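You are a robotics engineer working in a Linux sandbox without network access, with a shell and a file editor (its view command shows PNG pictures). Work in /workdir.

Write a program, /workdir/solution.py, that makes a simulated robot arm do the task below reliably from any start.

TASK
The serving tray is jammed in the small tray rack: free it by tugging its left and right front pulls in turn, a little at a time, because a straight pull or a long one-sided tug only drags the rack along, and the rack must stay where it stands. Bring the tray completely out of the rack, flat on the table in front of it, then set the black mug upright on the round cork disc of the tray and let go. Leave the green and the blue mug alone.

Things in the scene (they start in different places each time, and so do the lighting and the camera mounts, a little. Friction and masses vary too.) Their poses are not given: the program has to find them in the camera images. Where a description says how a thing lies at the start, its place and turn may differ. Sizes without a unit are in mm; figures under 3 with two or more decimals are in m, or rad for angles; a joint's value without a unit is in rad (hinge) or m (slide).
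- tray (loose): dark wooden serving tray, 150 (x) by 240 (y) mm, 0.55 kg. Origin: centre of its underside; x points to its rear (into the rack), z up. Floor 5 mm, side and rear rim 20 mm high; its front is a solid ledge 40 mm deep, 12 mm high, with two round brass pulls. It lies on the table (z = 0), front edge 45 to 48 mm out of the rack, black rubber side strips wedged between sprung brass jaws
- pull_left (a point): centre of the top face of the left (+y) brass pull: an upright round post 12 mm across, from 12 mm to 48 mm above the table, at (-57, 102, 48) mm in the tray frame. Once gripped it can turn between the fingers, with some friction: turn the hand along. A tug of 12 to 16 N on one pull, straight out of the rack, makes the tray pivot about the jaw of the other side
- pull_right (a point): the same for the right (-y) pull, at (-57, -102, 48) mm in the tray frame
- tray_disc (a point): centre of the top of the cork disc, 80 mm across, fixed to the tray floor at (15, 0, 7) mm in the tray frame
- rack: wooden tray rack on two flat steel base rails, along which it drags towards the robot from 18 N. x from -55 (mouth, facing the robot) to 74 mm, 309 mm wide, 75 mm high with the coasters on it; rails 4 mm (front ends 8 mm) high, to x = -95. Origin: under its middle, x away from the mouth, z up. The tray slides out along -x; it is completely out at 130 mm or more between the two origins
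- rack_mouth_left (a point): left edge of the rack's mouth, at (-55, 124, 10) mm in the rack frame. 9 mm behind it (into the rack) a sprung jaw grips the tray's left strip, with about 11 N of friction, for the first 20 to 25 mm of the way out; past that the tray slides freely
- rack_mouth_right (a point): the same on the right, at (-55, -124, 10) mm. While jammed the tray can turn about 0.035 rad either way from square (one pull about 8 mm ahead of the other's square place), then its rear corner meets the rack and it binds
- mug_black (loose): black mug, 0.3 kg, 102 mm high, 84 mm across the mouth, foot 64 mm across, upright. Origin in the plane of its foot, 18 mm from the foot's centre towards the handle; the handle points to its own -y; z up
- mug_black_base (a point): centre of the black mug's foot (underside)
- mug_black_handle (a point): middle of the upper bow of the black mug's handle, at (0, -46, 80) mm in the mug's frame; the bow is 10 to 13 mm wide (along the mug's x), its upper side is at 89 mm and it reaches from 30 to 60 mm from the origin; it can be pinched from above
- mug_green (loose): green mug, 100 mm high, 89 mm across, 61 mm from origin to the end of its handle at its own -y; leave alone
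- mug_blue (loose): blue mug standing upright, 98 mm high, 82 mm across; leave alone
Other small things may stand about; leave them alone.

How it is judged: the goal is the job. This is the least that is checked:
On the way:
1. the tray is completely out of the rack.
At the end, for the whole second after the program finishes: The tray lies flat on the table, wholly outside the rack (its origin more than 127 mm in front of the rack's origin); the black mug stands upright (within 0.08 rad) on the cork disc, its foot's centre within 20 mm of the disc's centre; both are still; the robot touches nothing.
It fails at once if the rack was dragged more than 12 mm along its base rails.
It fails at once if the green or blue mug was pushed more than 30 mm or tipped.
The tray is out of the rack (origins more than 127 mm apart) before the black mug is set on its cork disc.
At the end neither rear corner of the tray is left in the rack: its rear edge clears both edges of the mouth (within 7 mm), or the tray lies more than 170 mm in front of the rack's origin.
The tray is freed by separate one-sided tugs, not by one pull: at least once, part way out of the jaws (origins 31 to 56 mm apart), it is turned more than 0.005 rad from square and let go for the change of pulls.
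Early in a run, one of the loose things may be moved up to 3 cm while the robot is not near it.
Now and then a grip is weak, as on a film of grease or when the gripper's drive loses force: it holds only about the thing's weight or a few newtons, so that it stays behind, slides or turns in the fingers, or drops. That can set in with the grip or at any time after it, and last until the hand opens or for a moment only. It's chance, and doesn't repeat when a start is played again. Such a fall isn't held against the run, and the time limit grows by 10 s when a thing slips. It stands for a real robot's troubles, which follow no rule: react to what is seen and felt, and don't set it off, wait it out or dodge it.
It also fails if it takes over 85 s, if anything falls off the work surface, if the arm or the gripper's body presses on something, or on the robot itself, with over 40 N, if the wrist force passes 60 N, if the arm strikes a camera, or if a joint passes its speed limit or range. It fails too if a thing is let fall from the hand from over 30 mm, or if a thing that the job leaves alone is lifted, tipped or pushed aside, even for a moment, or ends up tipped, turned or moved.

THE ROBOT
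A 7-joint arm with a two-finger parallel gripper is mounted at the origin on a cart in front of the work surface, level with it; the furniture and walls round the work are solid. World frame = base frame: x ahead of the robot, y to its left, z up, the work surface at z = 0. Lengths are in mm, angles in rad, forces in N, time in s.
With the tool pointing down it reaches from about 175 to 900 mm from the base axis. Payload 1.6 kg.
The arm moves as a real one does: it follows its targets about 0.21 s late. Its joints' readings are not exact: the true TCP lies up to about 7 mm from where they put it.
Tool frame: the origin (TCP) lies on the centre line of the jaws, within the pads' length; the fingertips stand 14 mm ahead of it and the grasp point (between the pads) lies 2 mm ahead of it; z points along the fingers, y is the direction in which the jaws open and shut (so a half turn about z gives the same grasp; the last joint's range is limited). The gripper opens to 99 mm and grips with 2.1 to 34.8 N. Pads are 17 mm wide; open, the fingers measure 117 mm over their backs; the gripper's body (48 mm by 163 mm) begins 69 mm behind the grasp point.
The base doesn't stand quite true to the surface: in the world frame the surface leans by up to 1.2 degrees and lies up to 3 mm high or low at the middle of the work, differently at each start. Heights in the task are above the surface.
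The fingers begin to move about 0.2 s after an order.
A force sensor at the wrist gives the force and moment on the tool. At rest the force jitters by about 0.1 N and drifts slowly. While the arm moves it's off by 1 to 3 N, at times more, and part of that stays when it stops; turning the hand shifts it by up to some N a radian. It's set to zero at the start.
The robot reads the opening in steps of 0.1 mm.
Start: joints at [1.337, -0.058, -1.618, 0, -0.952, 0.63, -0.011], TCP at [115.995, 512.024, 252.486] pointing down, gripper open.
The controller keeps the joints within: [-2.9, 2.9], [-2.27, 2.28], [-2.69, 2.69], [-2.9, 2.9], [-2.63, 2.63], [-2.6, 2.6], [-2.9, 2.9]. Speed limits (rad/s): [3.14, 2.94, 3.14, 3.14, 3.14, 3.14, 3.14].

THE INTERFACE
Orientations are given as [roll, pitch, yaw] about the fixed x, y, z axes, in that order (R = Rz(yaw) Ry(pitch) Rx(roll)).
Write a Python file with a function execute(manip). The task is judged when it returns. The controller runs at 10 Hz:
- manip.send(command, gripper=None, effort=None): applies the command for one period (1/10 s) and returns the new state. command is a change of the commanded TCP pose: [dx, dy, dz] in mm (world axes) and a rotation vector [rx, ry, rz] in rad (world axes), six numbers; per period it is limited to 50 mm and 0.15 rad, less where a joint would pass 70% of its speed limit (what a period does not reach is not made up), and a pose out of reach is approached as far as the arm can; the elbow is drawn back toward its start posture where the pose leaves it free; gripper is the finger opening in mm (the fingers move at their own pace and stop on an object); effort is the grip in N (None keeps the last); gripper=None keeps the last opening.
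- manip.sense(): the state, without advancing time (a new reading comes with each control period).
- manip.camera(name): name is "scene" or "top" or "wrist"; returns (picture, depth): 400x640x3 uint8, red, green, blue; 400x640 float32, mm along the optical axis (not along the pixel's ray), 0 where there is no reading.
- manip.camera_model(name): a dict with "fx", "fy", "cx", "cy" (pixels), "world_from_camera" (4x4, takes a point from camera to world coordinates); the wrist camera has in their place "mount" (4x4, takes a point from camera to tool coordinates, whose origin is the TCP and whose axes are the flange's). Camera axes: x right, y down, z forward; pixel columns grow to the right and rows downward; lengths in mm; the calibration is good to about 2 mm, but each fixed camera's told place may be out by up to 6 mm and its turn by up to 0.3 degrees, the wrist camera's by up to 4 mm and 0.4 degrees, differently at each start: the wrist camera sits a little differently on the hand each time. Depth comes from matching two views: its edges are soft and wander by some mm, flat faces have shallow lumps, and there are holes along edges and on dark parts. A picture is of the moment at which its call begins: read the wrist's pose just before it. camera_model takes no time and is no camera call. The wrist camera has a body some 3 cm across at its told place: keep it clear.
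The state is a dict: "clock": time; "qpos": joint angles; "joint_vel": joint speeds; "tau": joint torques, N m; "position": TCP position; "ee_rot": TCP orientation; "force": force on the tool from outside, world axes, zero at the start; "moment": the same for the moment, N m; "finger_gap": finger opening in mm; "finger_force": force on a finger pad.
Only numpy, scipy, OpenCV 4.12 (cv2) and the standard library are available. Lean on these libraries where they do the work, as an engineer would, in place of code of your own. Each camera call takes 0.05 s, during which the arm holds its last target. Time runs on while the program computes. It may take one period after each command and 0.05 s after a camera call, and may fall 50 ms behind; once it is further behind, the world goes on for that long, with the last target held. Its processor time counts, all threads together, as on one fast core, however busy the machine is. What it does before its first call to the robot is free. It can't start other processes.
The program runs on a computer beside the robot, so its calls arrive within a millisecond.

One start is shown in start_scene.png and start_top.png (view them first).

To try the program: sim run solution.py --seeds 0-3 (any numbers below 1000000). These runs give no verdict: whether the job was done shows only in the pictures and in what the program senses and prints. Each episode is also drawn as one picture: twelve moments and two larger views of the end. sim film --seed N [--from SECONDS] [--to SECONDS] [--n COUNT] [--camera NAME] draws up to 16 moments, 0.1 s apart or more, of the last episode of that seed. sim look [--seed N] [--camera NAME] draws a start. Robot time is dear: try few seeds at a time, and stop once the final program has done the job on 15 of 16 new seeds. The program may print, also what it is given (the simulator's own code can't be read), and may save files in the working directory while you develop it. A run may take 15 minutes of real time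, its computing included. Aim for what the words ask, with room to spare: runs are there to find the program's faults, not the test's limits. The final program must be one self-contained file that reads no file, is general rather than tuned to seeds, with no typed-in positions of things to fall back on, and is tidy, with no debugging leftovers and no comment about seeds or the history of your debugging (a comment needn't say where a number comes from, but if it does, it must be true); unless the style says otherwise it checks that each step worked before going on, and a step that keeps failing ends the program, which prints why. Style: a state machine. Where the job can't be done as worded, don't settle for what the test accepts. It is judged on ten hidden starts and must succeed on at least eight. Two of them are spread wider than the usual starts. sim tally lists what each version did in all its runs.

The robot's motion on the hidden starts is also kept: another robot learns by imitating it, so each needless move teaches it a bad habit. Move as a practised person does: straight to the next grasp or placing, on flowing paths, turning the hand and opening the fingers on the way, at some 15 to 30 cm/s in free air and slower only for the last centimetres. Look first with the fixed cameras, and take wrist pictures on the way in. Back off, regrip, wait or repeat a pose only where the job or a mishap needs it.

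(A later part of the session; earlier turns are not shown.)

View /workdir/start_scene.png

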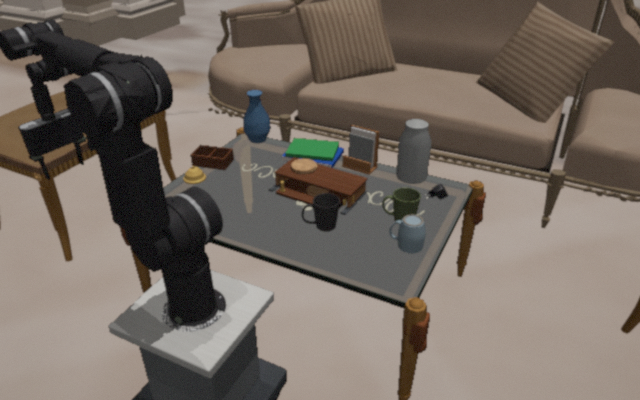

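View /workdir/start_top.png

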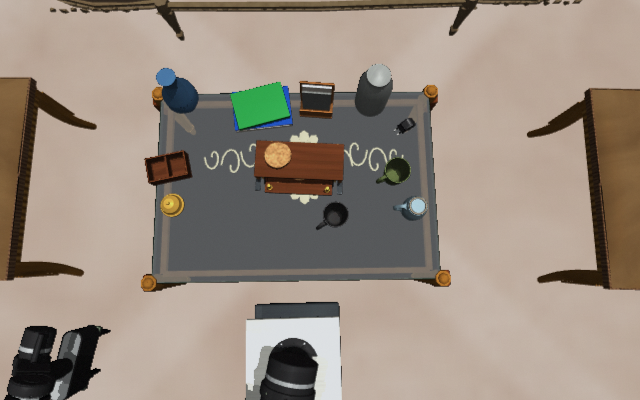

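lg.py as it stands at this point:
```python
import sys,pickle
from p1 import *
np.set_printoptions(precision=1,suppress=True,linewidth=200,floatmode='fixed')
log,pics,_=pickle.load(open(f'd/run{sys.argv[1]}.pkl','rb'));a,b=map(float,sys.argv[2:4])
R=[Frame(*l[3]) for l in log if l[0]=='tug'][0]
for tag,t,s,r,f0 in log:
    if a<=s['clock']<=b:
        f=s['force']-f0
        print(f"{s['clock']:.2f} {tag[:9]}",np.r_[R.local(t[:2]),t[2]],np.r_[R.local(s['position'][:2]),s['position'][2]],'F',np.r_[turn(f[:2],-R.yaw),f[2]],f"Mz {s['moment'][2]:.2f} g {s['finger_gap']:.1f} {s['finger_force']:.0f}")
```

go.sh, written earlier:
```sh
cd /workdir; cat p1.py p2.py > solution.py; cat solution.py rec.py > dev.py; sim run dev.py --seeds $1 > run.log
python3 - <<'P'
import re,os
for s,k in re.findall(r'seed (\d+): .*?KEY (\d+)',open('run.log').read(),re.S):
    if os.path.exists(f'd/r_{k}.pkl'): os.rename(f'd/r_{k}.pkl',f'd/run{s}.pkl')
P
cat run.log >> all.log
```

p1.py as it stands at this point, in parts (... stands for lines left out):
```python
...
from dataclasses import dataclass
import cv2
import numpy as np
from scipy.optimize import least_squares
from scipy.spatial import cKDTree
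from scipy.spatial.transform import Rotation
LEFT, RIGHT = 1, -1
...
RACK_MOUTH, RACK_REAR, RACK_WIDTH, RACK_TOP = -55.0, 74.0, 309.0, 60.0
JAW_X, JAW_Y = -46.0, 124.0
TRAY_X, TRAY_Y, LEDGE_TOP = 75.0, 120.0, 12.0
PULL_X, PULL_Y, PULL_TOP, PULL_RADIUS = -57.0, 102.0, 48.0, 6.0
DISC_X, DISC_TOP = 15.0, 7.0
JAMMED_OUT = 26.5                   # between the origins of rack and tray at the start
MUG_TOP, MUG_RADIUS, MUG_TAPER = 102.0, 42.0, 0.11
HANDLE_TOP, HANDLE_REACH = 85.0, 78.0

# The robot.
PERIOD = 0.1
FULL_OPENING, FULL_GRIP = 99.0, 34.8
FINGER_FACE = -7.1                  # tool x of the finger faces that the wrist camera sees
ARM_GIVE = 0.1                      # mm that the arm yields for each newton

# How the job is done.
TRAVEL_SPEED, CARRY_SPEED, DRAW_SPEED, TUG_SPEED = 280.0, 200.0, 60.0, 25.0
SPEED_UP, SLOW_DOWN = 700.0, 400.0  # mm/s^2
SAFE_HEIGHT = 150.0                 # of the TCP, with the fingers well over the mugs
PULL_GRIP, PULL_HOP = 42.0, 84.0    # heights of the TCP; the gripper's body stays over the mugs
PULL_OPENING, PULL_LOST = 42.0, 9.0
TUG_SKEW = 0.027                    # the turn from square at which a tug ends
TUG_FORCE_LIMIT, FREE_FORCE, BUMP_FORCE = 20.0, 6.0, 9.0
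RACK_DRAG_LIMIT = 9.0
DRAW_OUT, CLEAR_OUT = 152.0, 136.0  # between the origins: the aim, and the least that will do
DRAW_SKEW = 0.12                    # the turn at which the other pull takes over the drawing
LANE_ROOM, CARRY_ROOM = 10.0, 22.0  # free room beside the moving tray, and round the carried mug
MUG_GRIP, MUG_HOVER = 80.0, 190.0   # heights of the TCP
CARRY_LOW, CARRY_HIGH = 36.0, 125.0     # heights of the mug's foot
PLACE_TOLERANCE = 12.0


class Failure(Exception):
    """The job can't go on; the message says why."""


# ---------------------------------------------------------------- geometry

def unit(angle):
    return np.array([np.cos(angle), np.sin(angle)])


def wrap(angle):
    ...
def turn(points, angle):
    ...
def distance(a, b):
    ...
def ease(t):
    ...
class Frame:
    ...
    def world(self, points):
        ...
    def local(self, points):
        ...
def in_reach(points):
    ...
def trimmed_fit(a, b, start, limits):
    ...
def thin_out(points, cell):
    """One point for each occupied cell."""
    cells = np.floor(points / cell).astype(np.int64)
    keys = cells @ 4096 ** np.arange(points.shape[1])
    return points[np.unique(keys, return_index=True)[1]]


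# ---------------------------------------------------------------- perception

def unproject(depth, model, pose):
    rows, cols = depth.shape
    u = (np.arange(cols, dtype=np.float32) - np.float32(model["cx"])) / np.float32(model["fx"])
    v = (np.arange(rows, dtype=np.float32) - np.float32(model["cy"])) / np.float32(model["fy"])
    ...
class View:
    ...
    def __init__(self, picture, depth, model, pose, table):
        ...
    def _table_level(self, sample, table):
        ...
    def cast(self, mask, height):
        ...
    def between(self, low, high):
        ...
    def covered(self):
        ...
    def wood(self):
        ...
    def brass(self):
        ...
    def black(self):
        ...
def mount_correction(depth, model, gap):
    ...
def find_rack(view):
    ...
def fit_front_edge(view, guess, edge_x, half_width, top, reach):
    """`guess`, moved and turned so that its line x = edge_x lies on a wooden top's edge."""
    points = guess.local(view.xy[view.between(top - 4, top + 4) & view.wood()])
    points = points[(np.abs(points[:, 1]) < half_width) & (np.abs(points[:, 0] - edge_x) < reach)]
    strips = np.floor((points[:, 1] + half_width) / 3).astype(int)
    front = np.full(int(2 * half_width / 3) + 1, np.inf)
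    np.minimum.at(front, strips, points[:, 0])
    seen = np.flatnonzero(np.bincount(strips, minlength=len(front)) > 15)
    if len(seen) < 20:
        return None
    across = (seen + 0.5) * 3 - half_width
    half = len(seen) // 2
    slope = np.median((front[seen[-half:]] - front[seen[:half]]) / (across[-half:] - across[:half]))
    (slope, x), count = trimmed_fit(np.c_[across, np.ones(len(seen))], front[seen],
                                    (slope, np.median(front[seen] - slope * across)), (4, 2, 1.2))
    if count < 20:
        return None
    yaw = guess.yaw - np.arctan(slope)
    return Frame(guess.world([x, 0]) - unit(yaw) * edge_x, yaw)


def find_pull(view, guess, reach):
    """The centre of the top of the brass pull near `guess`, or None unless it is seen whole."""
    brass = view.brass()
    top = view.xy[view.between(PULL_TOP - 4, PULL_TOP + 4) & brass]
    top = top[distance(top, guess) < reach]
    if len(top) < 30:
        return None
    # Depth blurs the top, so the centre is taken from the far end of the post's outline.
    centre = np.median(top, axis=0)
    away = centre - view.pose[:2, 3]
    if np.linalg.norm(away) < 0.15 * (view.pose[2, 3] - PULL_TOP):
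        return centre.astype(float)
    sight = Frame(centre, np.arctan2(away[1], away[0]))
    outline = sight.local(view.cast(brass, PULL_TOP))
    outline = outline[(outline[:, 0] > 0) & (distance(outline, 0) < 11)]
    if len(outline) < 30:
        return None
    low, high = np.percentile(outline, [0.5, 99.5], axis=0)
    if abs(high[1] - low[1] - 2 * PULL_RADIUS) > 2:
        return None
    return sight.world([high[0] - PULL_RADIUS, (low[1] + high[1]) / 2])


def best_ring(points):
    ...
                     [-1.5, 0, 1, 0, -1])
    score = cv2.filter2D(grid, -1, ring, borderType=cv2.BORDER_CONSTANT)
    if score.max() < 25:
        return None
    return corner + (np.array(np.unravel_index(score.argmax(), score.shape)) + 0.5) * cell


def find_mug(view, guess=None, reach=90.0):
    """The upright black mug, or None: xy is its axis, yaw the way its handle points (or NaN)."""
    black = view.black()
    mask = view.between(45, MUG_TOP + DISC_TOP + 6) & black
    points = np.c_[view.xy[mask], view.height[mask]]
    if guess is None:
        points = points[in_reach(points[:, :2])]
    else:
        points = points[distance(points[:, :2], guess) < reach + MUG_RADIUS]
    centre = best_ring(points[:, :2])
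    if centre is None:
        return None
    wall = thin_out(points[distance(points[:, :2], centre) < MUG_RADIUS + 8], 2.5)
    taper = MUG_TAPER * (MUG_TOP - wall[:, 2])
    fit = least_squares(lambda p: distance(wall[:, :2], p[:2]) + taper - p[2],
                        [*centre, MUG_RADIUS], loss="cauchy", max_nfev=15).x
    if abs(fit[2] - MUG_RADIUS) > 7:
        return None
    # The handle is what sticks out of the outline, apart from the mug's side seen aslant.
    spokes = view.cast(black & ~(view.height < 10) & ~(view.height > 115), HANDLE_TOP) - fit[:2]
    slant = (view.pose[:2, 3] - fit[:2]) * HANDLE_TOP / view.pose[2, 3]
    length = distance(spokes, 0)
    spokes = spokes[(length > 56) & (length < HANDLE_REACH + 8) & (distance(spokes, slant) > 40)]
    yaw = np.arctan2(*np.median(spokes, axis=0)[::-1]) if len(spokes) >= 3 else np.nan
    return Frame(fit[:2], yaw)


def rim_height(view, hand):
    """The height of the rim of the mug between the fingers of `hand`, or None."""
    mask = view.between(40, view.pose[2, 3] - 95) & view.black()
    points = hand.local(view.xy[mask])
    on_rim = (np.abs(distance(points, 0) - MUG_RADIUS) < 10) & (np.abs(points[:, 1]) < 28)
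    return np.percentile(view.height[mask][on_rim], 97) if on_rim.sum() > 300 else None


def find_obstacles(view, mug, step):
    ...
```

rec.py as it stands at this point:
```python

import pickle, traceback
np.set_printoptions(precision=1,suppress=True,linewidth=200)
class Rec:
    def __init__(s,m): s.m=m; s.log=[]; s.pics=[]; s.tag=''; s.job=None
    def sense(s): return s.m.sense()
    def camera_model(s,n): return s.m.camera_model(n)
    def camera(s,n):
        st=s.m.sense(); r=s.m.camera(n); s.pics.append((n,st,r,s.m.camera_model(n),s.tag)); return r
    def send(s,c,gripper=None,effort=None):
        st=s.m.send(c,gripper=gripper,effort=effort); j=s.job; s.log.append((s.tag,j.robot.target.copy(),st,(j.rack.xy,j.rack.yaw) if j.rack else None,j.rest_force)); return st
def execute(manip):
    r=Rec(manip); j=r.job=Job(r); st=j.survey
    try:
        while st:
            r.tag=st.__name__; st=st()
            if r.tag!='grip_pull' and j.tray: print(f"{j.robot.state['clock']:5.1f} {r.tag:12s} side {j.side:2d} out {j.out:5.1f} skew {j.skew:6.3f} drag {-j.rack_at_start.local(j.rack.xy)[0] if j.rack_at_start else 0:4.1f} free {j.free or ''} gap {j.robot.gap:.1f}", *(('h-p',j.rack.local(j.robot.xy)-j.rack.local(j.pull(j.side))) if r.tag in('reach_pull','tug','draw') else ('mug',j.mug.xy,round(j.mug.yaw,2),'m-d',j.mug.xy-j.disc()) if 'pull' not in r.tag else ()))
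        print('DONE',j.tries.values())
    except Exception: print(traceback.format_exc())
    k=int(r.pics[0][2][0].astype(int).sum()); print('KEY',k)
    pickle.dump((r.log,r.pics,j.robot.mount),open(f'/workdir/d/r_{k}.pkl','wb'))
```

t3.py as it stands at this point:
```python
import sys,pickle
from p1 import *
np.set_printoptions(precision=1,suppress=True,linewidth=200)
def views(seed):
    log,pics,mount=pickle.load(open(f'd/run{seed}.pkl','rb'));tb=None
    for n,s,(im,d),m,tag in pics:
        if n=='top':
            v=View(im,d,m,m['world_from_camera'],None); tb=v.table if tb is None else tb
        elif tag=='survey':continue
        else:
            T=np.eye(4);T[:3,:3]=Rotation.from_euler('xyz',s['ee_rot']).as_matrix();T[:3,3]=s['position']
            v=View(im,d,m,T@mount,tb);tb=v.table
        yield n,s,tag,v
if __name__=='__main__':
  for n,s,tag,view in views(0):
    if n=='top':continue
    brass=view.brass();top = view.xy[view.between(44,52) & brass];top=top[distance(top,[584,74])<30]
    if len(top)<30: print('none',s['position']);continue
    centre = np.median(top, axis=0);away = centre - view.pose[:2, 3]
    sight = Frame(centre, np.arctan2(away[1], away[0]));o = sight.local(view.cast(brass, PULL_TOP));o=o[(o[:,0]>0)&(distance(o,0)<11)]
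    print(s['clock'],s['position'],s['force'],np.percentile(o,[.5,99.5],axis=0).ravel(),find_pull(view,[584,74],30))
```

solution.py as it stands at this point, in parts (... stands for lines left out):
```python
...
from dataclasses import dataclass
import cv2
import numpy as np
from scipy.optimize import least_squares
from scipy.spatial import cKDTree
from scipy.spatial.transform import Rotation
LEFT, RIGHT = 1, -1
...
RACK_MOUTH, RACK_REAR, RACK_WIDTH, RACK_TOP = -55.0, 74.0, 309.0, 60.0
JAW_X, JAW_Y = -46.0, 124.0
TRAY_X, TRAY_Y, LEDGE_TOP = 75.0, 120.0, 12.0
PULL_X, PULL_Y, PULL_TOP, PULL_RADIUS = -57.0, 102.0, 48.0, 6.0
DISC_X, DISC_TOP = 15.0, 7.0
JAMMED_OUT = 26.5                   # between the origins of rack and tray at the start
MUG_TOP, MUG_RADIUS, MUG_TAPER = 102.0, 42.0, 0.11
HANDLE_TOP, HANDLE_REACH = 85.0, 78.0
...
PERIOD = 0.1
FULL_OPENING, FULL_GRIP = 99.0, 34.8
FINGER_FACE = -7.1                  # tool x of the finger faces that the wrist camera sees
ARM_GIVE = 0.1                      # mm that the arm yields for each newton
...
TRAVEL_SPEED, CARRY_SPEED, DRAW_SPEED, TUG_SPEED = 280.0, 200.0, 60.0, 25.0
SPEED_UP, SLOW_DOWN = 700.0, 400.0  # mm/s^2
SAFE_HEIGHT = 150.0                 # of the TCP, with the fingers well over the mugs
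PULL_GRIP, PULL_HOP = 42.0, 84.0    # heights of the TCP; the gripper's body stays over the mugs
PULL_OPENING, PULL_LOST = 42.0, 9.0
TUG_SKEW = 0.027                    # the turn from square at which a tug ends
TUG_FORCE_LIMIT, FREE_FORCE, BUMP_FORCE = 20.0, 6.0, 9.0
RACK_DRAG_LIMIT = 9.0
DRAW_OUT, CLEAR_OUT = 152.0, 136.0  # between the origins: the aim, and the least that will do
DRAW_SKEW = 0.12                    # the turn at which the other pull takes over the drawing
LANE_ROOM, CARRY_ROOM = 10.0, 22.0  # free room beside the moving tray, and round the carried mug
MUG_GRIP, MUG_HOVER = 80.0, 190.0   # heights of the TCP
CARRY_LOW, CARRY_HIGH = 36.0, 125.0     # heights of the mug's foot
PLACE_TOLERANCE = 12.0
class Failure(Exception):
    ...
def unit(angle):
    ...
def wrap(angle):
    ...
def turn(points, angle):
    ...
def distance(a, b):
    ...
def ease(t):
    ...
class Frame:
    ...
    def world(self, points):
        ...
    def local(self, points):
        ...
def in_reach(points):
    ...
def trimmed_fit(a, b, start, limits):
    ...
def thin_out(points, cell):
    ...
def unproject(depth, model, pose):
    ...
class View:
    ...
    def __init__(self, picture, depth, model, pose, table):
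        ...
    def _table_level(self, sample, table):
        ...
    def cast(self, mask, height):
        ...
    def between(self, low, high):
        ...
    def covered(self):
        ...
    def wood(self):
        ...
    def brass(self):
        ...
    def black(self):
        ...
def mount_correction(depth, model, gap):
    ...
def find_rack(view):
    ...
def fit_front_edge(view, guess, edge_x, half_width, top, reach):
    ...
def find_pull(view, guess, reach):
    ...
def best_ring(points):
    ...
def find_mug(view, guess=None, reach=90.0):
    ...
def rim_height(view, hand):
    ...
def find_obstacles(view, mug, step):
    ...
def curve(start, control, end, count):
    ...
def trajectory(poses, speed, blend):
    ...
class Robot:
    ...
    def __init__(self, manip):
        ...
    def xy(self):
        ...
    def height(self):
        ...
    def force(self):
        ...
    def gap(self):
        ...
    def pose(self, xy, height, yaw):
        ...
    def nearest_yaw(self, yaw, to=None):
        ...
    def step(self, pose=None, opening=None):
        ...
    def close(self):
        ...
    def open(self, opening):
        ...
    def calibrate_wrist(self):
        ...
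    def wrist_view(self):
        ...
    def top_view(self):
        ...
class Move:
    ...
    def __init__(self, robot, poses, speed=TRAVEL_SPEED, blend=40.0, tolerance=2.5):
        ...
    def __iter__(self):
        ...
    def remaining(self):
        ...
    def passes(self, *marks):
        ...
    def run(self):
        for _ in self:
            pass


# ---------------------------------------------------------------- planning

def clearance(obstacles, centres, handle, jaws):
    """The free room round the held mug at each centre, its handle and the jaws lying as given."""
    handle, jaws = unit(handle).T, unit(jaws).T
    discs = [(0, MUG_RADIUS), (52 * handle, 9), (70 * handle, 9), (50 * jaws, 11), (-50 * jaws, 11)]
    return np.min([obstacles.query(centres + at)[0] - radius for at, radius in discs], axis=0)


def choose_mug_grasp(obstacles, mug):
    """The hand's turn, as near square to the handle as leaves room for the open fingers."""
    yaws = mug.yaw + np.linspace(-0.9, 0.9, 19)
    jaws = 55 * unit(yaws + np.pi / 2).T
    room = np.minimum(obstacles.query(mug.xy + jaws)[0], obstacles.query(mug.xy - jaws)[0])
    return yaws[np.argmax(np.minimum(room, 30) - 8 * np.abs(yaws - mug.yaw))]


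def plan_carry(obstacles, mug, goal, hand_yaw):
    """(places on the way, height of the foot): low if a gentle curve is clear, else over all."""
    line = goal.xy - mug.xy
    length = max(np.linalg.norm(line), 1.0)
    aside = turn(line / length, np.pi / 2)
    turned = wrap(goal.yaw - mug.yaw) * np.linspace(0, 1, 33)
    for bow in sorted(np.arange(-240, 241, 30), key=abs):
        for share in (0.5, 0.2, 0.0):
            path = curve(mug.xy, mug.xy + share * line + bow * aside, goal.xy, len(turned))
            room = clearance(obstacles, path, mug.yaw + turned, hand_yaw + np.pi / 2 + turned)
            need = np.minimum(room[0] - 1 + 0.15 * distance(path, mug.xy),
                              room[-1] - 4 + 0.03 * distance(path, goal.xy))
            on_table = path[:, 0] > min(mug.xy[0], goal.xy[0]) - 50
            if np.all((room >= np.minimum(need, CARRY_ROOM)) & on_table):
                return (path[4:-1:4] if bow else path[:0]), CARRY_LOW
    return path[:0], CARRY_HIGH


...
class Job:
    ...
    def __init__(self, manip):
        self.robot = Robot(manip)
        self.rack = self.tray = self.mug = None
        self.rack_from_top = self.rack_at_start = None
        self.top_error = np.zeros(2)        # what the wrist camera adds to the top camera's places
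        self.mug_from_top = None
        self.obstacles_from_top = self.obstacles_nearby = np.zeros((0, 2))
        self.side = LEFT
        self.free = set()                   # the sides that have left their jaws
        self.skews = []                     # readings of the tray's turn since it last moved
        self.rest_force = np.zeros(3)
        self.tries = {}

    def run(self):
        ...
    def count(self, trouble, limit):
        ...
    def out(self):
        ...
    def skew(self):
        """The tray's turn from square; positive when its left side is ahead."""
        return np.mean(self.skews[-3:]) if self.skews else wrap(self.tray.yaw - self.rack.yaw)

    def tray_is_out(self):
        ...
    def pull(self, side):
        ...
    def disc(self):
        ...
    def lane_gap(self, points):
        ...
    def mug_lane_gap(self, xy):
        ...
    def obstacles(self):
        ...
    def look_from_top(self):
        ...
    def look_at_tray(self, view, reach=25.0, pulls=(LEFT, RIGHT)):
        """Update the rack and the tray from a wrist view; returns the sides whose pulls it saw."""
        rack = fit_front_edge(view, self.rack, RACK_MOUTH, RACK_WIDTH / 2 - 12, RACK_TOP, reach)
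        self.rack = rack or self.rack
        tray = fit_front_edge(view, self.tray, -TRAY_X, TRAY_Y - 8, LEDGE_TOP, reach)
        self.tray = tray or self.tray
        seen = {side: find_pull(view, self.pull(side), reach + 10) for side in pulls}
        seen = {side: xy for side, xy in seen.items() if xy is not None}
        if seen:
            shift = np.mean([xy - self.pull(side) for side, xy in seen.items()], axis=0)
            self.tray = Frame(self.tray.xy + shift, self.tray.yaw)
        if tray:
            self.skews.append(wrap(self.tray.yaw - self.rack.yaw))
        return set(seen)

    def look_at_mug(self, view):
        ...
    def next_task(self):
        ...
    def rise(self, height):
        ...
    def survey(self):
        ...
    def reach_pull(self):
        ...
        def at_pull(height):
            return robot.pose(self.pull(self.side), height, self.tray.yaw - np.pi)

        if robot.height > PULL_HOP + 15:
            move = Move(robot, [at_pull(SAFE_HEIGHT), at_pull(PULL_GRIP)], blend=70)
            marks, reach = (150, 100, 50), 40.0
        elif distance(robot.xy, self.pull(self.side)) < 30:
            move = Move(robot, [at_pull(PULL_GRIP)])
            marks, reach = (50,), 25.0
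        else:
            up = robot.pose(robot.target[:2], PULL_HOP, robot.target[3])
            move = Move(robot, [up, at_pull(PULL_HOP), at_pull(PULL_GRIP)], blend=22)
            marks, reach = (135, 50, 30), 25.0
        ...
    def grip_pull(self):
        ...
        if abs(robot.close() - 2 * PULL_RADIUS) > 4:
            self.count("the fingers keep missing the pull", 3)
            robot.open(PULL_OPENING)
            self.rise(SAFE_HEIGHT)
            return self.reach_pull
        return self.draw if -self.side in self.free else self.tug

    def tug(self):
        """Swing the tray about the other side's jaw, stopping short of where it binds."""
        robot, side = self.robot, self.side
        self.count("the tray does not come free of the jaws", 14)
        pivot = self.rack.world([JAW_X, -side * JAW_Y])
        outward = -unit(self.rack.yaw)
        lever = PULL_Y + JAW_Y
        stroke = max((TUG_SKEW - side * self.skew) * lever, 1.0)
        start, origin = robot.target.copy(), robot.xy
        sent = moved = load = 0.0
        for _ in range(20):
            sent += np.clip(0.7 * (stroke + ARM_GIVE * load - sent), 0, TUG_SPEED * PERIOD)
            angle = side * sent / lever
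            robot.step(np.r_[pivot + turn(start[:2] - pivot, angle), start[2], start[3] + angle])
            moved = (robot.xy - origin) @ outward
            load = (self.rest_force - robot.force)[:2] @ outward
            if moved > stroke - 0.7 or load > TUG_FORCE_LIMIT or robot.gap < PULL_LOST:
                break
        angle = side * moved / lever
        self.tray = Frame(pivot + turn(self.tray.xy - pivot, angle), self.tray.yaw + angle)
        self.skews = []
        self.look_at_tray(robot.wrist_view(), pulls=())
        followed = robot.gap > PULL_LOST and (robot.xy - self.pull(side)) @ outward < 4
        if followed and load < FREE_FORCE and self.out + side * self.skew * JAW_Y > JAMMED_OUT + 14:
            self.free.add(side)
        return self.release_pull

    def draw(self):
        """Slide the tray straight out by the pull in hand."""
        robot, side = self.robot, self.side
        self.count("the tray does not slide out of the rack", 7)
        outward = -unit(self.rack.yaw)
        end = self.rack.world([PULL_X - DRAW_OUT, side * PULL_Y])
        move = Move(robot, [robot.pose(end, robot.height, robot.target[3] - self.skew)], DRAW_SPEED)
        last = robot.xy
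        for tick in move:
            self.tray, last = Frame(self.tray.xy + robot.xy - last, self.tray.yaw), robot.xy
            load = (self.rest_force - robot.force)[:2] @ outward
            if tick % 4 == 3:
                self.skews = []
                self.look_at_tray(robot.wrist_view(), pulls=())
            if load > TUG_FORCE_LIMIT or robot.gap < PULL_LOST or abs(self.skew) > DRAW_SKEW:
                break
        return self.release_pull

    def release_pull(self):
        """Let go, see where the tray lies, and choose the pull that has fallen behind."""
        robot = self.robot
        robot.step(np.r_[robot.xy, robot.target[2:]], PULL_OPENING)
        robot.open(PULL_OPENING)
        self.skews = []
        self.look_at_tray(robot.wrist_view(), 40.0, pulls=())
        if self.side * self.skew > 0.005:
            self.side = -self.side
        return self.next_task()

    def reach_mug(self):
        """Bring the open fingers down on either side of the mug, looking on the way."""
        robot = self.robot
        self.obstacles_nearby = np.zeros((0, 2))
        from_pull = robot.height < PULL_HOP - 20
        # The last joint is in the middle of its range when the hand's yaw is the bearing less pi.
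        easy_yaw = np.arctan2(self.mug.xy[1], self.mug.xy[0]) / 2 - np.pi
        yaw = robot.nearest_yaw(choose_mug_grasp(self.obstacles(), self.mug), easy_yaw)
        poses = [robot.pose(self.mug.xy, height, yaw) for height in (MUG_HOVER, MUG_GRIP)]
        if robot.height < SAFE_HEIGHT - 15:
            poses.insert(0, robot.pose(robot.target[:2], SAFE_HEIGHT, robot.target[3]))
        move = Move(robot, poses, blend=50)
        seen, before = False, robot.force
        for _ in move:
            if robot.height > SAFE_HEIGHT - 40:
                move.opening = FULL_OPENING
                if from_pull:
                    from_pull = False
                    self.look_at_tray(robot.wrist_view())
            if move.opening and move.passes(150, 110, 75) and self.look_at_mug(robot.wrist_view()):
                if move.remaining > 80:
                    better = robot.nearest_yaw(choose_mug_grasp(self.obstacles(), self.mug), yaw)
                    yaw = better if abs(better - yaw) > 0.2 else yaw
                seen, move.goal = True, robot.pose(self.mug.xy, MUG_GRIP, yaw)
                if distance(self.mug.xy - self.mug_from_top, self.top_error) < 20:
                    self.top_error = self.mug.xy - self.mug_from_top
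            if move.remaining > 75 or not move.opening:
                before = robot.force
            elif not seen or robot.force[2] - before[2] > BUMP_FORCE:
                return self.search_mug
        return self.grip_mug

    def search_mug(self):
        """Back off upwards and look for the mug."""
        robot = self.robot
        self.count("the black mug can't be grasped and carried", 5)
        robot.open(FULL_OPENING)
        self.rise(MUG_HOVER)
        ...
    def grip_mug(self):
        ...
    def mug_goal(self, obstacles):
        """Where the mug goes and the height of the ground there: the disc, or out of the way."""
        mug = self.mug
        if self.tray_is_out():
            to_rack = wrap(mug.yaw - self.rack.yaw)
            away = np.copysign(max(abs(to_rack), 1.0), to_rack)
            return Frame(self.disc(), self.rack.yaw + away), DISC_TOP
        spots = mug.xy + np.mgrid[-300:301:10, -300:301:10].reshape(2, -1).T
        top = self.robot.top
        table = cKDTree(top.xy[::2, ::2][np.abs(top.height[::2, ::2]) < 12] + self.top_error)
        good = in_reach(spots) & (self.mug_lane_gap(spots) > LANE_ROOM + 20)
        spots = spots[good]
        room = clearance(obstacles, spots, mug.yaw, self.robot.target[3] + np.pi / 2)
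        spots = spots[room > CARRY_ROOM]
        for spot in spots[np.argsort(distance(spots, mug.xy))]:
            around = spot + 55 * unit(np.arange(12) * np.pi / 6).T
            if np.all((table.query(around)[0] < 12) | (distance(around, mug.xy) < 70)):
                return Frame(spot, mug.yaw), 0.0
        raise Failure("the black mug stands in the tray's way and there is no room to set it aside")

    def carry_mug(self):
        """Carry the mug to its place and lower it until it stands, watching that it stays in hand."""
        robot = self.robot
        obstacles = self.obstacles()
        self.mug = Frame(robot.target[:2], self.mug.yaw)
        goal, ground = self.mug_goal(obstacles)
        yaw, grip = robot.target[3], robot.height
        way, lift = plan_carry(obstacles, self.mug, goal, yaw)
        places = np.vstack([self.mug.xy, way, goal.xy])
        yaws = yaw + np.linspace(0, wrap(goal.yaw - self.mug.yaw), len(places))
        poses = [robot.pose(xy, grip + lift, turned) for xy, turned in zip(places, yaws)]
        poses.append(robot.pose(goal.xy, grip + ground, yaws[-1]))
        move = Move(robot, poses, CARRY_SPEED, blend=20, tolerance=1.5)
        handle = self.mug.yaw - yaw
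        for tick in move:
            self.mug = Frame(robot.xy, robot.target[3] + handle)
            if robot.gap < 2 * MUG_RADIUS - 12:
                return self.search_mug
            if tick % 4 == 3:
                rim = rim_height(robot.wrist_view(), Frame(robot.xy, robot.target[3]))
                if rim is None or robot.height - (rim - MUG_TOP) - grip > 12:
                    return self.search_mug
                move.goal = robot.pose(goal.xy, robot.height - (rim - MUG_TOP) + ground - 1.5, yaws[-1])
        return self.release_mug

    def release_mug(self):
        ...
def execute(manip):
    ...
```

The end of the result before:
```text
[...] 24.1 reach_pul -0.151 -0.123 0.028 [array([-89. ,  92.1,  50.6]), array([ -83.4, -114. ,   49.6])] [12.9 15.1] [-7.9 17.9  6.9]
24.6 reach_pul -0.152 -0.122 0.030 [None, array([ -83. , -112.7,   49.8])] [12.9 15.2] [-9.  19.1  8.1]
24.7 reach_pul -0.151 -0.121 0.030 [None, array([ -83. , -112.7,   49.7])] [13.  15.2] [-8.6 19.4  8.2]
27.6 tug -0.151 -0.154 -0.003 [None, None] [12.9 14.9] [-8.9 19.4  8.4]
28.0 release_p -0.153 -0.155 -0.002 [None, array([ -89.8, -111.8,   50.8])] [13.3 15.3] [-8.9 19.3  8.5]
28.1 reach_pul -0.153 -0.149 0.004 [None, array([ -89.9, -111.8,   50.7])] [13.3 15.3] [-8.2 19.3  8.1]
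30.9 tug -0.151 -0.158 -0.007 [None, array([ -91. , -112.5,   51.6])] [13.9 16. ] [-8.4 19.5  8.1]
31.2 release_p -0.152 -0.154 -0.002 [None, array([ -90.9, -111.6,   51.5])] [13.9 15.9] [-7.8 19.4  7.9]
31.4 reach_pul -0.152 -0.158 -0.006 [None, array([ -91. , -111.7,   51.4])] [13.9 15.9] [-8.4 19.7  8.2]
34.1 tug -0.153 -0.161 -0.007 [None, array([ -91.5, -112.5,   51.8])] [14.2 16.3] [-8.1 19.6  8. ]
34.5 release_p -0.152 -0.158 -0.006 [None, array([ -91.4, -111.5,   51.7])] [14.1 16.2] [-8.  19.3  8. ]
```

```bash
cd /workdir; cat > ed.py <<'E'
class F:
    def __init__(s,p): s.p=p; s.t=open(p).read()
    def r(s,a,b):
        assert a in s.t,a
        s.t=s.t.replace(a,b); s.w()
    def between(s,a,b,new):
        i=s.t.index(a); j=s.t.index(b,i); s.t=s.t[:i]+new+s.t[j:]; s.w()
    def w(s): open(s.p,'w').write(s.t)
E
python3 - <<'E'
from ed import F
a=F('p1.py');b=F('p2.py')
a.r('ARM_GIVE = 0.1                      # mm that the arm yields for each newton','ARM_GIVE, ARM_RISE = 0.7, 0.2       # mm that the hand yields (at most) and rises per N of pull')
a.r('view.between(top - 4, top + 4) & view.wood()','view.between(top - 4, top + 7) & view.wood()')
a.r('PULL_TOP - 4, PULL_TOP + 4','PULL_TOP - 4, PULL_TOP + 7')
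a.r('= 20.0, 6.0, 9.0','= 17.5, 6.0, 9.0')
a.r('200.0, 60.0, 25.0','200.0, 100.0, 30.0')
a.between('    # The handle is what sticks','def rim_height','''    return Frame(fit[:2], handle_direction(view, black, points[:, :2], fit[:2]))


''')
a.r('def find_mug(','''def handle_direction(view, black, points, centre):
    """The way the handle points from the mug's axis, or NaN."""
    def beyond_rim(spokes):
        return spokes[(distance(spokes, 0) > 56) & (distance(spokes, 0) < HANDLE_REACH + 8)]

    spokes = beyond_rim(points - centre)
    if len(spokes) < 150:
        # Too far off for depth: take what sticks out of the outline, less the mug's own side.
        outline = view.cast(black & ~(view.height < 10) & ~(view.height > 115), HANDLE_TOP)
        side = (view.pose[:2, 3] - centre) * HANDLE_TOP / view.pose[2, 3]
        spokes = beyond_rim(outline - centre)
        spokes = spokes[distance(spokes, side) > 40]
    return np.arctan2(*np.median(spokes, axis=0)[::-1]) if len(spokes) >= 3 else np.nan


def find_mug(''')
b.between('def clearance','def choose_mug','''def clearance(obstacles, centres, handle):
    """The free room round the mug at each centre, with its handle pointing as given."""
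    return np.min([obstacles.query(centres + out * unit(handle).T)[0] - radius
                   for out, radius in ((0, MUG_RADIUS), (52, 8), (70, 8))], axis=0)


''')
b.between('def plan_carry','# ------------------------------','''def plan_carry(obstacles, mug, goal):
    """The mug's way as rows of (x, y, height of its foot, turn so far).

    It stays low if a gentle curve is clear, and otherwise arches over what is in the way.
    """
    line = goal.xy - mug.xy
    aside = turn(line / max(np.linalg.norm(line), 1.0), np.pi / 2)
    turned = wrap(goal.yaw - mug.yaw) * np.linspace(0, 1, 33)

    def low_way(share, bow):
        path = curve(mug.xy, mug.xy + share * line + bow * aside, goal.xy, len(turned))
        room = clearance(obstacles, path, mug.yaw + turned)
        need = np.minimum(room[0] - 1 + 0.15 * distance(path, mug.xy),
                          room[-1] - 4 + 0.03 * distance(path, goal.xy))
        blocked = (room < np.minimum(need, CARRY_ROOM)) | (path[:, 0] < path[[0, -1], 0].min() - 50)
        return np.c_[path, np.full(len(path), CARRY_LOW), turned], np.flatnonzero(blocked)

    for bow in sorted(np.arange(-240, 241, 30), key=abs):
        for share in (0.5, 0.2, 0.0):
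            way, blocked = low_way(share, bow)
            if not len(blocked):
                return way[::4] if bow else way[[0, -1]]
    way, blocked = low_way(0.5, 0)
    way = way[[0, max(blocked[0] - 1, 0), min(blocked[-1] + 1, len(way) - 1), -1]]
    way[1:3, 2] = CARRY_HIGH
    return way


''')
b.r('mug.yaw, self.robot.target[3] + np.pi / 2)','mug.yaw)')
b.between('        way, lift = plan','        move = Move(robot, poses, CARRY','''        poses = [robot.pose((x, y), grip + foot, yaw + turned)
                 for x, y, foot, turned in plan_carry(obstacles, self.mug, goal)]
        yaws = poses[-1]
        poses.append(robot.pose(goal.xy, grip + ground, yaws[-1]))
''')
b.r('''        self.skews = []                     # readings of the tray's turn since it last moved
''','''        self.skews = []                     # since the tray last moved: readings of its turn,
        self.leads = {}                     # and of how far each pull is in front of the rack
        self.force_limit = TUG_FORCE_LIMIT
''')
b.r('''        return np.mean(self.skews[-3:])''','''        if len(self.leads) == 2:
            return (self.leads[LEFT] - self.leads[RIGHT]) / (2 * PULL_Y)
        return np.mean(self.skews[-3:])''')
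b.r('''        return set(seen)
''','''        if rack:
            self.leads.update({side: -rack.local(xy)[0] for side, xy in seen.items()})
        return set(seen)

    def tray_moved(self, tray):
        self.tray, self.skews, self.leads = tray, [], {}

    def load(self):
        """How hard the hand pulls the tray outwards, and how hard it presses it down."""
        force = self.robot.force - self.rest_force
        return force[:2] @ unit(self.rack.yaw), force[2]
''')
b.r('(135, 50, 30), 25.0','(50, 28), 25.0')
b.between('    def tug(','    def reach_mug','''    def tug(self):
        """Swing the tray about the other side's jaw, stopping short of where it binds."""
        robot, side = self.robot, self.side
        self.count("the tray does not come free of the jaws", 14)
        pivot = self.rack.world([JAW_X, -side * JAW_Y])
        outward = -unit(self.rack.yaw)
        lever = PULL_Y + JAW_Y
        stroke = max((TUG_SKEW - side * self.skew) * lever, 2.0)
        start, origin = robot.target.copy(), robot.xy

        def swung(travel, sink):
            angle = side * travel / lever
            return np.r_[pivot + turn(start[:2] - pivot, angle), start[2] - sink, start[3] + angle]

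        # The arm is springy: its target leads the hand along the tug by as much as that takes.
        sent = moved = pace = pulling = sink = 0.0
        for _ in range(25):
            sent += np.clip(0.5 * (stroke - moved - 1.5 * pace), 0.3, TUG_SPEED * PERIOD)
            sent = min(sent, stroke + 2 + ARM_GIVE * max(pulling, 0))
            swing = min(sent, stroke, moved + 2 * pace + 1)
            pose = swung(swing, sink + ARM_RISE * pulling)
            pose[:2] += (sent - swing) * outward
            robot.step(pose)
            pace = (robot.xy - origin) @ outward - moved
            moved += pace
            pulling, pressing = self.load()
            sink = np.clip(sink - 0.06 * pressing, -3, 3)
            if moved > stroke - 0.5 - pace or pulling > self.force_limit or robot.gap < PULL_LOST:
                break
        if pulling > self.force_limit and moved < stroke / 2:
            self.force_limit = min(self.force_limit + 1.5, TUG_FORCE_LIMIT + 4.5)
        angle = side * moved / lever
        self.tray_moved(Frame(pivot + turn(self.tray.xy - pivot, angle), self.tray.yaw + angle))
        if pulling < FREE_FORCE and robot.gap > PULL_LOST:
            # The drag has gone: either this side is out of its jaw, or the fingers are slipping.
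            self.look_at_tray(robot.wrist_view(), pulls=())
            if self.pull_in_hand() and self.out + side * self.skew * JAW_Y > JAMMED_OUT + 15:
                self.free.add(side)
                if self.out - side * self.skew * JAW_Y > JAMMED_OUT + 27:
                    return self.draw
        return self.release_pull

    def pull_in_hand(self):
        slipped = (self.pull(self.side) - self.robot.xy) @ unit(self.tray.yaw)
        return self.robot.gap > PULL_LOST and slipped < 5

    def draw(self):
        """Slide the tray straight out by the pull in hand, gently until it runs freely."""
        robot, side = self.robot, self.side
        self.count("the tray does not slide out of the rack", 7)
        outward = -unit(self.rack.yaw)
        start, origin, tray = robot.target.copy(), robot.xy, self.tray
        end = self.rack.world([PULL_X - DRAW_OUT, side * PULL_Y])
        goal = np.r_[end, start[2] + robot.table[:2] @ (end - origin), start[3] - self.skew]
        in_jaw = JAMMED_OUT + 27 - self.out - side * self.skew * JAW_Y
        sent = pulling = 0.0
        while in_jaw > 0 and (pulling > FREE_FORCE or (robot.xy - origin) @ outward < 2):
            sent += TUG_SPEED * PERIOD
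            robot.step(start + [*(sent * outward), -ARM_RISE * pulling, 0])
            self.tray_moved(Frame(tray.xy + robot.xy - origin, tray.yaw))
            pulling, _ = self.load()
            if pulling > self.force_limit or robot.gap < PULL_LOST:
                self.free.clear()
                return self.release_pull
            if sent > in_jaw + 15:
                break
        last = robot.xy
        for tick in Move(robot, [goal], DRAW_SPEED):
            self.tray_moved(Frame(self.tray.xy + robot.xy - last, self.tray.yaw))
            last = robot.xy
            if tick % 5 == 4:
                self.look_at_tray(robot.wrist_view(), pulls=())
            stuck = self.load()[0] > self.force_limit - 4
            if stuck or not self.pull_in_hand() or side * self.skew > DRAW_SKEW:
                break
        return self.release_pull

    def release_pull(self):
        """Let go, see where the tray lies, and choose the pull that has fallen behind."""
        robot = self.robot
        robot.step(np.r_[robot.state["position"], robot.target[3]], PULL_OPENING)
        robot.open(PULL_OPENING)
        self.tray_moved(self.tray)
        self.look_at_tray(robot.wrist_view(), 40.0)
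        if self.side * self.skew > 0.005:
            self.side = -self.side
        return self.next_task()

''')
r=F('rec.py')
r.r("pickle.dump((r.log,r.pics,","pickle.dump((r.log,[(n,s,(i,(d*10).astype(np.uint16)),m,t) for n,s,(i,d),m,t in r.pics[:1]+r.pics[1:][-47:]],")
r.r("r.tag!='grip_pull' and j.tray","r.tag not in('grip_pull','grip_mug') and j.tray")
r.r("r.tag=st.__name__; st=st()","r.tag=st.__name__; n0=len(r.log); st=st(); FF=np.array([l[2]['force']-l[4] for l in r.log[n0:]] or [[0,0,0]])")
r.r("j.rack.local(j.pull(j.side)))","j.rack.local(j.pull(j.side)),'F',np.r_[FF[:,0].max(),FF[-1]])")
t=F('t3.py');t.r("        if n=='top':\n            v=","        d=d.astype(np.float32)/10\n        if n=='top':\n            v=")
E
bash go.sh 0-1; cat run.log; python3 lg.py 1 0 99 | grep -E 'tug|draw'
```

```text
seed 0: ran (42.63 s, 0.07 s of it while the program computed)
  peaks (forces smoothed over 0.04 s; joint_speed as a share of its limit): {'wrist_N': 18.19, 'joint_speed': 0.21}
  printed:
      0.0 survey       side  1 out  26.5 skew  0.000 drag  0.0 free  gap 99.1 mug [ 543.8 -461.2] 1.31 m-d [-107.7 -432.4]
      3.9 reach_pull   side  1 out  23.6 skew  0.004 drag -0.0 free  gap 42.0 h-p [-0.2  0.2] F [ 2.4  1.3 -1.7 -0. ]
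      5.7 tug          side  1 out  26.1 skew  0.027 drag -0.0 free  gap 10.8 h-p [0.3 0.4] F [17.7 17.7 -4.5  1.3]
      6.0 release_pull side -1 out  26.0 skew  0.023 drag -0.4 free  gap 27.3
      8.0 reach_pull   side -1 out  26.1 skew  0.025 drag -1.4 free  gap 42.0 h-p [-0.1  0.7] F [ 1.5 -0.3  0.4  0.1]
      9.2 tug          side -1 out  32.1 skew -0.022 drag -1.4 free  gap 5.8 h-p [ 0.2 -1.5] F [11.2  0.9 -1.  -0.1]
      9.4 release_pull side -1 out  25.6 skew  0.024 drag -1.3 free  gap 17.1
     10.1 reach_pull   side -1 out  26.0 skew  0.026 drag -1.5 free  gap 42.0 h-p [-1.9 -0.1] F [ 0.1 -0.3  0.4 -0.4]
     11.4 tug          side -1 out  31.1 skew -0.014 drag -1.5 free  gap 10.8 h-p [-0.1 -0.3] F [15.2 15.2 -0.4 -0.7]
     11.8 release_pull side  1 out  32.3 skew -0.015 drag -1.6 free  gap 27.4
     13.7 reach_pull   side  1 out  31.9 skew -0.020 drag -0.3 free  gap 42.0 h-p [ 0.1 -0.4] F [ 0.9  0.3 -0.9  0.1]
     15.2 tug          side  1 out  36.8 skew  0.018 drag -0.3 free  gap 10.8 h-p [0.1 1. ] F [14.7 14.4 -5.2  2.1]
     15.4 release_pull side -1 out  38.3 skew  0.012 drag -0.4 free  gap 27.3
     17.4 reach_pull   side -1 out  37.3 skew  0.021 drag -1.4 free  gap 42.0 h-p [-0.2  0.6] F [ 1.1 -0.3  0.1 -0. ]
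     18.8 tug          side -1 out  42.4 skew -0.020 drag -1.4 free  gap 10.8 h-p [ 0.1 -1. ] F [15.5 15.2  1.4  1.7]
     19.1 release_pull side  1 out  44.3 skew -0.032 drag -1.7 free  gap 27.4
     21.1 reach_pull   side  1 out  44.3 skew -0.032 drag -0.1 free  gap 42.0 h-p [ 0.1 -0.4] F [ 1.4 -0.1  0.2  0.2]
     22.2 tug          side  1 out  50.5 skew  0.002 drag -0.2 free {1} gap 10.8 h-p [1.6 1.7] F [10.1  3.7 -0.5  9.3]
     22.6 release_pull side -1 out  52.2 skew  0.019 drag -0.2 free {1} gap 27.4
     24.5 reach_pull   side -1 out  52.1 skew  0.018 drag -1.6 free {1} gap 42.0 h-p [-0.1  0.6] F [ 1.9 -0.  -0.3 -0. ]
     26.8 draw         side -1 out 148.4 skew -0.022 drag -1.6 free {1} gap 10.8 h-p [0.2 0.8] F [ 4.5  0.6  0.5 -2.3]
     27.1 release_pull side  1 out 142.3 skew -0.074 drag -1.6 free {1} gap 27.4
     29.1 reach_pull   side  1 out 143.3 skew -0.074 drag -1.6 free {1} gap 42.0 h-p [ 0.1 -0.3] F [1.9 0.4 0.3 0.3]
     30.5 tug          side  1 out 155.6 skew  0.023 drag -1.6 free {1} gap 10.8 h-p [1.8 1. ] F [ 2.5  0.6  0.9 -1.7]
     31.2 draw         side  1 out 154.0 skew  0.007 drag -1.6 free {1} gap 10.8 h-p [2.2 1.3] F [ 0.1  0.1 -0.4 -3.1]
     31.5 release_pull side  1 out 153.5 skew -0.012 drag -1.6 free {1} gap 27.4
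     35.5 reach_mug    side  1 out 153.3 skew -0.008 drag -1.6 free {1} gap 99.0 mug [ 538.5 -478.5] 1.17 m-d [  22.5 -461.9]
     40.0 carry_mug    side  1 out 153.3 skew -0.008 drag -1.6 free {1} gap 81.9 mug [516.4 -16.8] 1.17 m-d [ 0.4 -0.2]
     41.2 release_mug  side  1 out 153.3 skew -0.008 drag -1.6 free {1} gap 99.0 mug [516. -17.] 1.16 m-d [ 0.  -0.4]
    DONE dict_values([7, 2])
    KEY 108415698
seed 1: ran (34.99 s, 0.14 s of it while the program computed)
  peaks (forces smoothed over 0.04 s; joint_speed as a share of its limit): {'wrist_N': 17.55, 'joint_speed': 0.19}
  printed:
      0.0 survey       side  1 out  26.5 skew  0.000 drag  0.0 free  gap 99.1 mug [ 413.2 -376.8] 1.63 m-d [-233.4 -500.4]
      3.5 reach_pull   side  1 out  25.3 skew -0.003 drag -0.0 free  gap 42.0 h-p [-0.2  0.3] F [ 0.9 -1.2  0.4  0.4]
      5.2 tug          side  1 out  28.8 skew  0.025 drag -0.0 free  gap 10.7 h-p [0.3 0.3] F [17.3 17.   0.5  2.6]
      5.5 release_pull side -1 out  27.8 skew  0.022 drag  0.4 free  gap 27.3
      7.5 reach_pull   side -1 out  28.0 skew  0.021 drag -1.3 free  gap 42.0 h-p [-0.1  0.7] F [ 1.3  0.2 -0.2  0.1]
      8.9 tug          side -1 out  33.3 skew -0.020 drag -1.3 free  gap 10.7 h-p [ 0.2 -0.8] F [16.1 15.8  5.3  1.9]
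      9.2 release_pull side  1 out  33.5 skew -0.019 drag -1.3 free  gap 27.3
     11.2 reach_pull   side  1 out  33.7 skew -0.020 drag -0.0 free  gap 42.0 h-p [ 0.1 -0.5] F [ 3.1 -0.1  0.1 -0.2]
     12.3 tug          side  1 out  40.5 skew  0.032 drag -0.0 free  gap 4.2 h-p [0.2 2. ] F [ 8.2  0.  -1.2 -0.9]
     12.7 release_pull side  1 out  33.8 skew -0.025 drag -0.2 free  gap 17.1
     13.2 reach_pull   side  1 out  34.0 skew -0.027 drag -0.1 free  gap 42.0 h-p [-2.1  0.4] F [0.8 0.8 0.7 0. ]
     14.8 tug          side  1 out  40.0 skew  0.021 drag -0.1 free  gap 10.7 h-p [-0.   0.7] F [14.3 13.8  0.5  1.6]
     15.1 release_pull side -1 out  38.9 skew  0.030 drag  0.1 free  gap 27.3
     17.1 reach_pull   side -1 out  39.3 skew  0.026 drag -1.4 free  gap 42.0 h-p [-0.   0.7] F [-0.  -0.7 -0.8 -0.3]
     18.4 tug          side -1 out  45.6 skew -0.026 drag -1.4 free  gap 10.7 h-p [ 0.1 -2.1] F [16.3  7.   1.4 14.8]
     18.8 release_pull side  1 out  46.6 skew -0.032 drag -1.6 free  gap 27.3
     20.7 reach_pull   side  1 out  46.7 skew -0.030 drag  0.4 free  gap 42.0 h-p [ 0.2 -0.5] F [ 2.3  0.4 -0.3  0.6]
     21.8 tug          side  1 out  53.6 skew -0.009 drag  0.2 free {1} gap 10.7 h-p [2.  2.2] F [7.2 2.2 0.1 2.4]
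     23.4 draw         side  1 out 151.4 skew  0.010 drag  0.7 free {1} gap 10.7 h-p [2.4 1.9] F [ 3.8  0.2  0.1 -3.5]
     23.7 release_pull side -1 out 148.5 skew  0.023 drag  0.7 free {1} gap 27.3
     27.6 reach_mug    side -1 out 148.7 skew  0.025 drag  0.7 free {1} gap 99.0 mug [ 437.3 -392.1] 1.64 m-d [ -84.6 -488.2]
     32.4 carry_mug    side -1 out 148.7 skew  0.025 drag  0.7 free {1} gap 81.9 mug [522.3  96. ] 1.64 m-d [0.4 0. ]
     33.5 release_mug  side -1 out 148.7 skew  0.025 drag  0.7 free {1} gap 99.0 mug [521.7  96.3] 1.65 m-d [-0.2  0.3]
    DONE dict_values([6, 1])
    KEY 106604039
seed 0 drawn, picture: /workdir/pics/film_29_0.png
seed 1 drawn, picture: /workdir/pics/film_29_1.png
2 run
4.10 tug [-85.0 102.0  41.7] [-81.7 102.3  42.1] F [-0.8  0.1  3.3] Mz -0.02 g 10.7 35
4.20 tug [-88.0 102.0  42.0] [-81.7 102.3  42.1] F [1.3 0.4 3.7] Mz -0.02 g 10.7 35
4.30 tug [-91.0 102.0  41.8] [-81.9 102.2  42.1] F [ 8.2  0.7 -3.2] Mz -0.02 g 10.7 35
4.40 tug [-94.0 101.9  40.2] [-82.0 102.2  42.2] F [13.0  0.6 -7.7] Mz -0.03 g 10.7 35
4.50 tug [-97.0 101.9  38.8] [-83.5 102.1  42.2] F [13.8 -0.2 -3.9] Mz 0.04 g 10.7 35
4.60 tug [-98.4 101.2  38.4] [-84.9 102.0  42.1] F [15.2 -1.4 -0.4] Mz 0.07 g 10.7 35
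4.70 tug [-99.1 101.0  38.1] [-86.1 101.8  42.1] F [16.1 -1.8  0.2] Mz -0.01 g 10.7 35
4.80 tug [-99.5 101.0  38.0] [-86.8 101.6  42.1] F [16.4 -0.9  2.0] Mz -0.07 g 10.7 35
4.90 tug [-99.8 101.0  38.0] [-87.2 101.5  42.1] F [16.7 -0.9  2.8] Mz -0.08 g 10.7 35
5.00 tug [-100.2  101.0   38.1] [-87.4 101.4  42.1] F [16.8 -1.3  3.2] Mz -0.07 g 10.7 35
5.10 tug [-100.5  101.0   38.3] [-87.6 101.4  42.1] F [17.2 -1.2  2.6] Mz -0.06 g 10.7 35
5.20 tug [-100.8  101.0   38.4] [-88.0 101.4  42.1] F [17.0 -1.4  2.6] Mz -0.01 g 10.7 35
8.05 tug [ -84.2 -101.8   41.9] [ -80.9 -101.8   42.3] F [-0.6  0.4  3.5] Mz -0.00 g 10.7 35
8.15 tug [ -87.2 -101.8   42.2] [ -81.0 -101.8   42.3] F [1.9 1.1 4.1] Mz 0.03 g 10.7 35
8.25 tug [ -90.2 -101.8   42.0] [ -81.1 -101.9   42.4] F [ 7.4  1.2 -2.6] Mz 0.02 g 10.7 35
8.35 tug [ -93.2 -101.7   40.8] [ -81.3 -102.0   42.4] F [12.7  1.6 -7.5] Mz 0.04 g 10.7 35
8.45 tug [ -96.2 -101.6   39.2] [ -83.0 -102.0   42.5] F [13.3  2.0 -4.4] Mz -0.04 g 10.7 35
8.55 tug [ -99.2 -100.8   38.9] [ -84.4 -101.9   42.4] F [14.3  3.0 -0.7] Mz -0.03 g 10.7 35
8.65 tug [-101.8 -100.6   38.6] [ -85.9 -101.7   42.4] F [15.1  3.0  0.8] Mz 0.04 g 10.7 35
8.75 tug [-103.6 -100.3   38.5] [ -87.6 -101.4   42.4] F [16.5  2.9  1.4] Mz 0.02 g 10.7 35
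8.85 tug [-104.4  -99.9   38.3] [ -89.3 -101.2   42.4] F [16.6  2.8  2.0] Mz 0.03 g 10.7 35
8.95 tug [-104.7  -99.9   38.4] [ -90.7 -100.9   42.5] F [16.3  3.5  1.9] Mz 0.06 g 10.7 35
11.85 tug [-91.5 102.4  41.7] [-88.2 102.8  42.0] F [-0.2 -0.2  2.8] Mz 0.00 g 10.7 35
11.95 tug [-94.5 102.4  41.9] [-88.3 102.9  42.0] F [ 2.5 -1.1  3.1] Mz -0.02 g 10.7 35
12.05 tug [-97.5 102.3  41.6] [-88.7 103.0  42.1] F [ 7.4 -0.8 -1.6] Mz -0.03 g 10.7 35
12.15 tug [-100.5  102.1   40.5] [-90.5 103.0  42.2] F [ 8.2 -0.6 -2.4] Mz -0.03 g 10.7 35
12.25 tug [-103.3  101.2   40.2] [-92.5 103.0  42.2] F [ 8.2 -0.1 -0.5] Mz -0.05 g 10.7 35
12.35 tug [-104.9  100.6   40.2] [-100.7  101.9   40.8] F [-0.1 -1.2 -0.9] Mz 0.01 g 4.2 0
13.90 tug [-91.3 102.4  41.5] [-88.3 102.8  41.6] F [-1.2  0.5 -0.1] Mz 0.00 g 10.7 35
14.00 tug [-94.3 102.4  41.8] [-88.4 102.7  41.6] F [ 1.1  0.4 -0.8] Mz -0.01 g 10.7 35
14.10 tug [-97.3 102.4  41.2] [-88.5 102.7  41.8] F [ 6.6  0.9 -5.9] Mz -0.01 g 10.7 35
14.20 tug [-100.3  102.3   39.8] [-89.1 102.6  42.0] F [ 9.9  0.4 -6.1] Mz 0.03 g 10.7 35
14.30 tug [-103.3  102.0   38.8] [-90.5 102.5  42.1] F [11.2 -0.1 -5.2] Mz 0.06 g 10.7 35
14.40 tug [-106.3  101.4   38.2] [-91.8 102.5  42.1] F [12.3 -0.3 -2.4] Mz 0.06 g 10.7 35
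14.50 tug [-109.3  101.1   37.8] [-93.6 102.2  42.0] F [12.6  0.2 -2.1] Mz 0.06 g 10.7 35
14.60 tug [-111.2  100.5   37.6] [-95.7 101.9  41.8] F [14.0 -0.6 -0.8] Mz 0.06 g 10.7 35
14.70 tug [-112.0  100.0   37.3] [-97.7 101.4  41.8] F [14.2 -1.3  0.5] Mz 0.02 g 10.7 35
14.80 tug [-112.3  100.0   37.3] [-99.4 101.0  41.8] F [13.8 -1.0  1.6] Mz -0.03 g 10.7 35
17.65 tug [ -95.2 -102.0   42.2] [ -92.0 -102.1   42.5] F [-0.3  0.4  3.3] Mz 0.04 g 10.7 35
17.75 tug [ -98.2 -102.0   42.5] [ -92.0 -102.1   42.5] F [1.8 1.1 3.3] Mz 0.05 g 10.7 35
17.85 tug [-101.2 -102.0   42.3] [ -92.3 -102.2   42.5] F [ 8.2  1.6 -2.8] Mz 0.02 g 10.7 35
17.95 tug [-104.2 -101.8   40.8] [ -92.5 -102.2   42.7] F [11.4  2.1 -6.6] Mz 0.00 g 10.7 35
18.05 tug [-107.2 -101.8   39.8] [ -93.7 -102.2   42.8] F [14.3  2.5 -4.8] Mz -0.04 g 10.7 35
18.15 tug [-110.2 -101.1   38.9] [ -95.1 -102.1   42.8] F [15.4  2.5 -1.9] Mz -0.04 g 10.7 35
18.25 tug [-113.1 -100.7   38.6] [ -96.8 -101.9   42.6] F [16.1  2.6  1.3] Mz -0.01 g 10.7 35
18.35 tug [-115.4 -100.1   38.5] [ -98.6 -101.6   42.6] F [16.8  3.0  2.0] Mz -0.01 g 10.7 35
18.45 tug [-116.7  -99.6   38.5] [-103.5 -101.5   42.6] F [ 7.2  0.7 14.8] Mz -0.14 g 10.7 35
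21.35 tug [-103.8  101.7   42.0] [-100.5  102.2   42.3] F [-0.2 -0.6  1.7] Mz 0.01 g 10.7 35
21.45 tug [-106.8  101.7   42.2] [-100.6  102.2   42.2] F [ 2.2 -1.3  2.6] Mz -0.00 g 10.7 35
21.55 tug [-109.8  101.6   41.8] [-100.9  102.2   42.4] F [ 7.2 -0.8 -2.0] Mz -0.03 g 10.7 35
21.65 tug [-112.8  101.4   40.7] [-102.6  102.3   42.5] F [-0.3  8.2  0.2] Mz 0.15 g 10.7 35
21.75 tug [-115.8  100.2   42.2] [-108.0  102.0   42.1] F [ 2.2 -0.2  2.4] Mz 0.14 g 10.7 35
21.90 draw [-118.8  100.2   42.2] [-113.1  101.1   42.2] F [0.9 0.1 2.4] Mz 0.18 g 10.7 35
22.00 draw [-121.7  100.3   42.3] [-115.7  100.7   42.3] F [2.0 0.3 1.8] Mz 0.18 g 10.7 35
22.10 draw [-130.0  100.4   42.6] [-118.4  100.5   42.3] F [3.1 0.6 3.3] Mz 0.20 g 10.7 35
22.20 draw [-139.2  100.6   42.8] [-122.8  100.4   42.4] F [ 3.5 -0.7  4.1] Mz 0.13 g 10.7 35
22.30 draw [-148.3  100.7   43.1] [-130.6  100.4   42.5] F [ 3.7 -0.9  3.6] Mz 0.11 g 10.7 35
22.40 draw [-157.5  100.9   43.4] [-139.8  100.4   42.7] F [ 2.2 -0.2  1.7] Mz 0.08 g 10.7 35
22.55 draw [-166.7  101.1   43.6] [-153.1  100.5   43.0] F [ 1.2 -0.4 -1.5] Mz 0.05 g 10.7 35
22.65 draw [-175.9  101.2   43.9] [-159.5  100.8   43.1] F [ 1.3 -1.5  0.0] Mz 0.03 g 10.7 35
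22.75 draw [-185.1  101.4   44.2] [-167.3  101.0   43.2] F [ 2.4 -1.4 -1.5] Mz 0.01 g 10.7 35
22.85 draw [-194.2  101.5   44.5] [-176.6  101.0   43.4] F [ 1.7  0.2 -2.6] Mz -0.00 g 10.7 35
22.95 draw [-202.6  101.7   44.7] [-186.1  101.2   43.6] F [ 1.0  0.4 -2.2] Mz 0.07 g 10.7 35
23.10 draw [-207.6  101.8   44.9] [-197.6  101.8   44.6] F [-0.7  1.2 -5.2] Mz 0.11 g 10.7 35
23.20 draw [-209.3  101.8   44.9] [-202.3  102.0   45.0] F [ 1.3  0.5 -4.0] Mz 0.13 g 10.7 35
23.30 draw [-209.3  101.8   44.9] [-206.0  102.0   45.0] F [ 0.5  0.6 -3.0] Mz 0.15 g 10.7 35
23.40 draw [-209.3  101.8   44.9] [-207.9  102.0   45.0] F [ 0.2  0.0 -3.5] Mz 0.15 g 10.7 35
```

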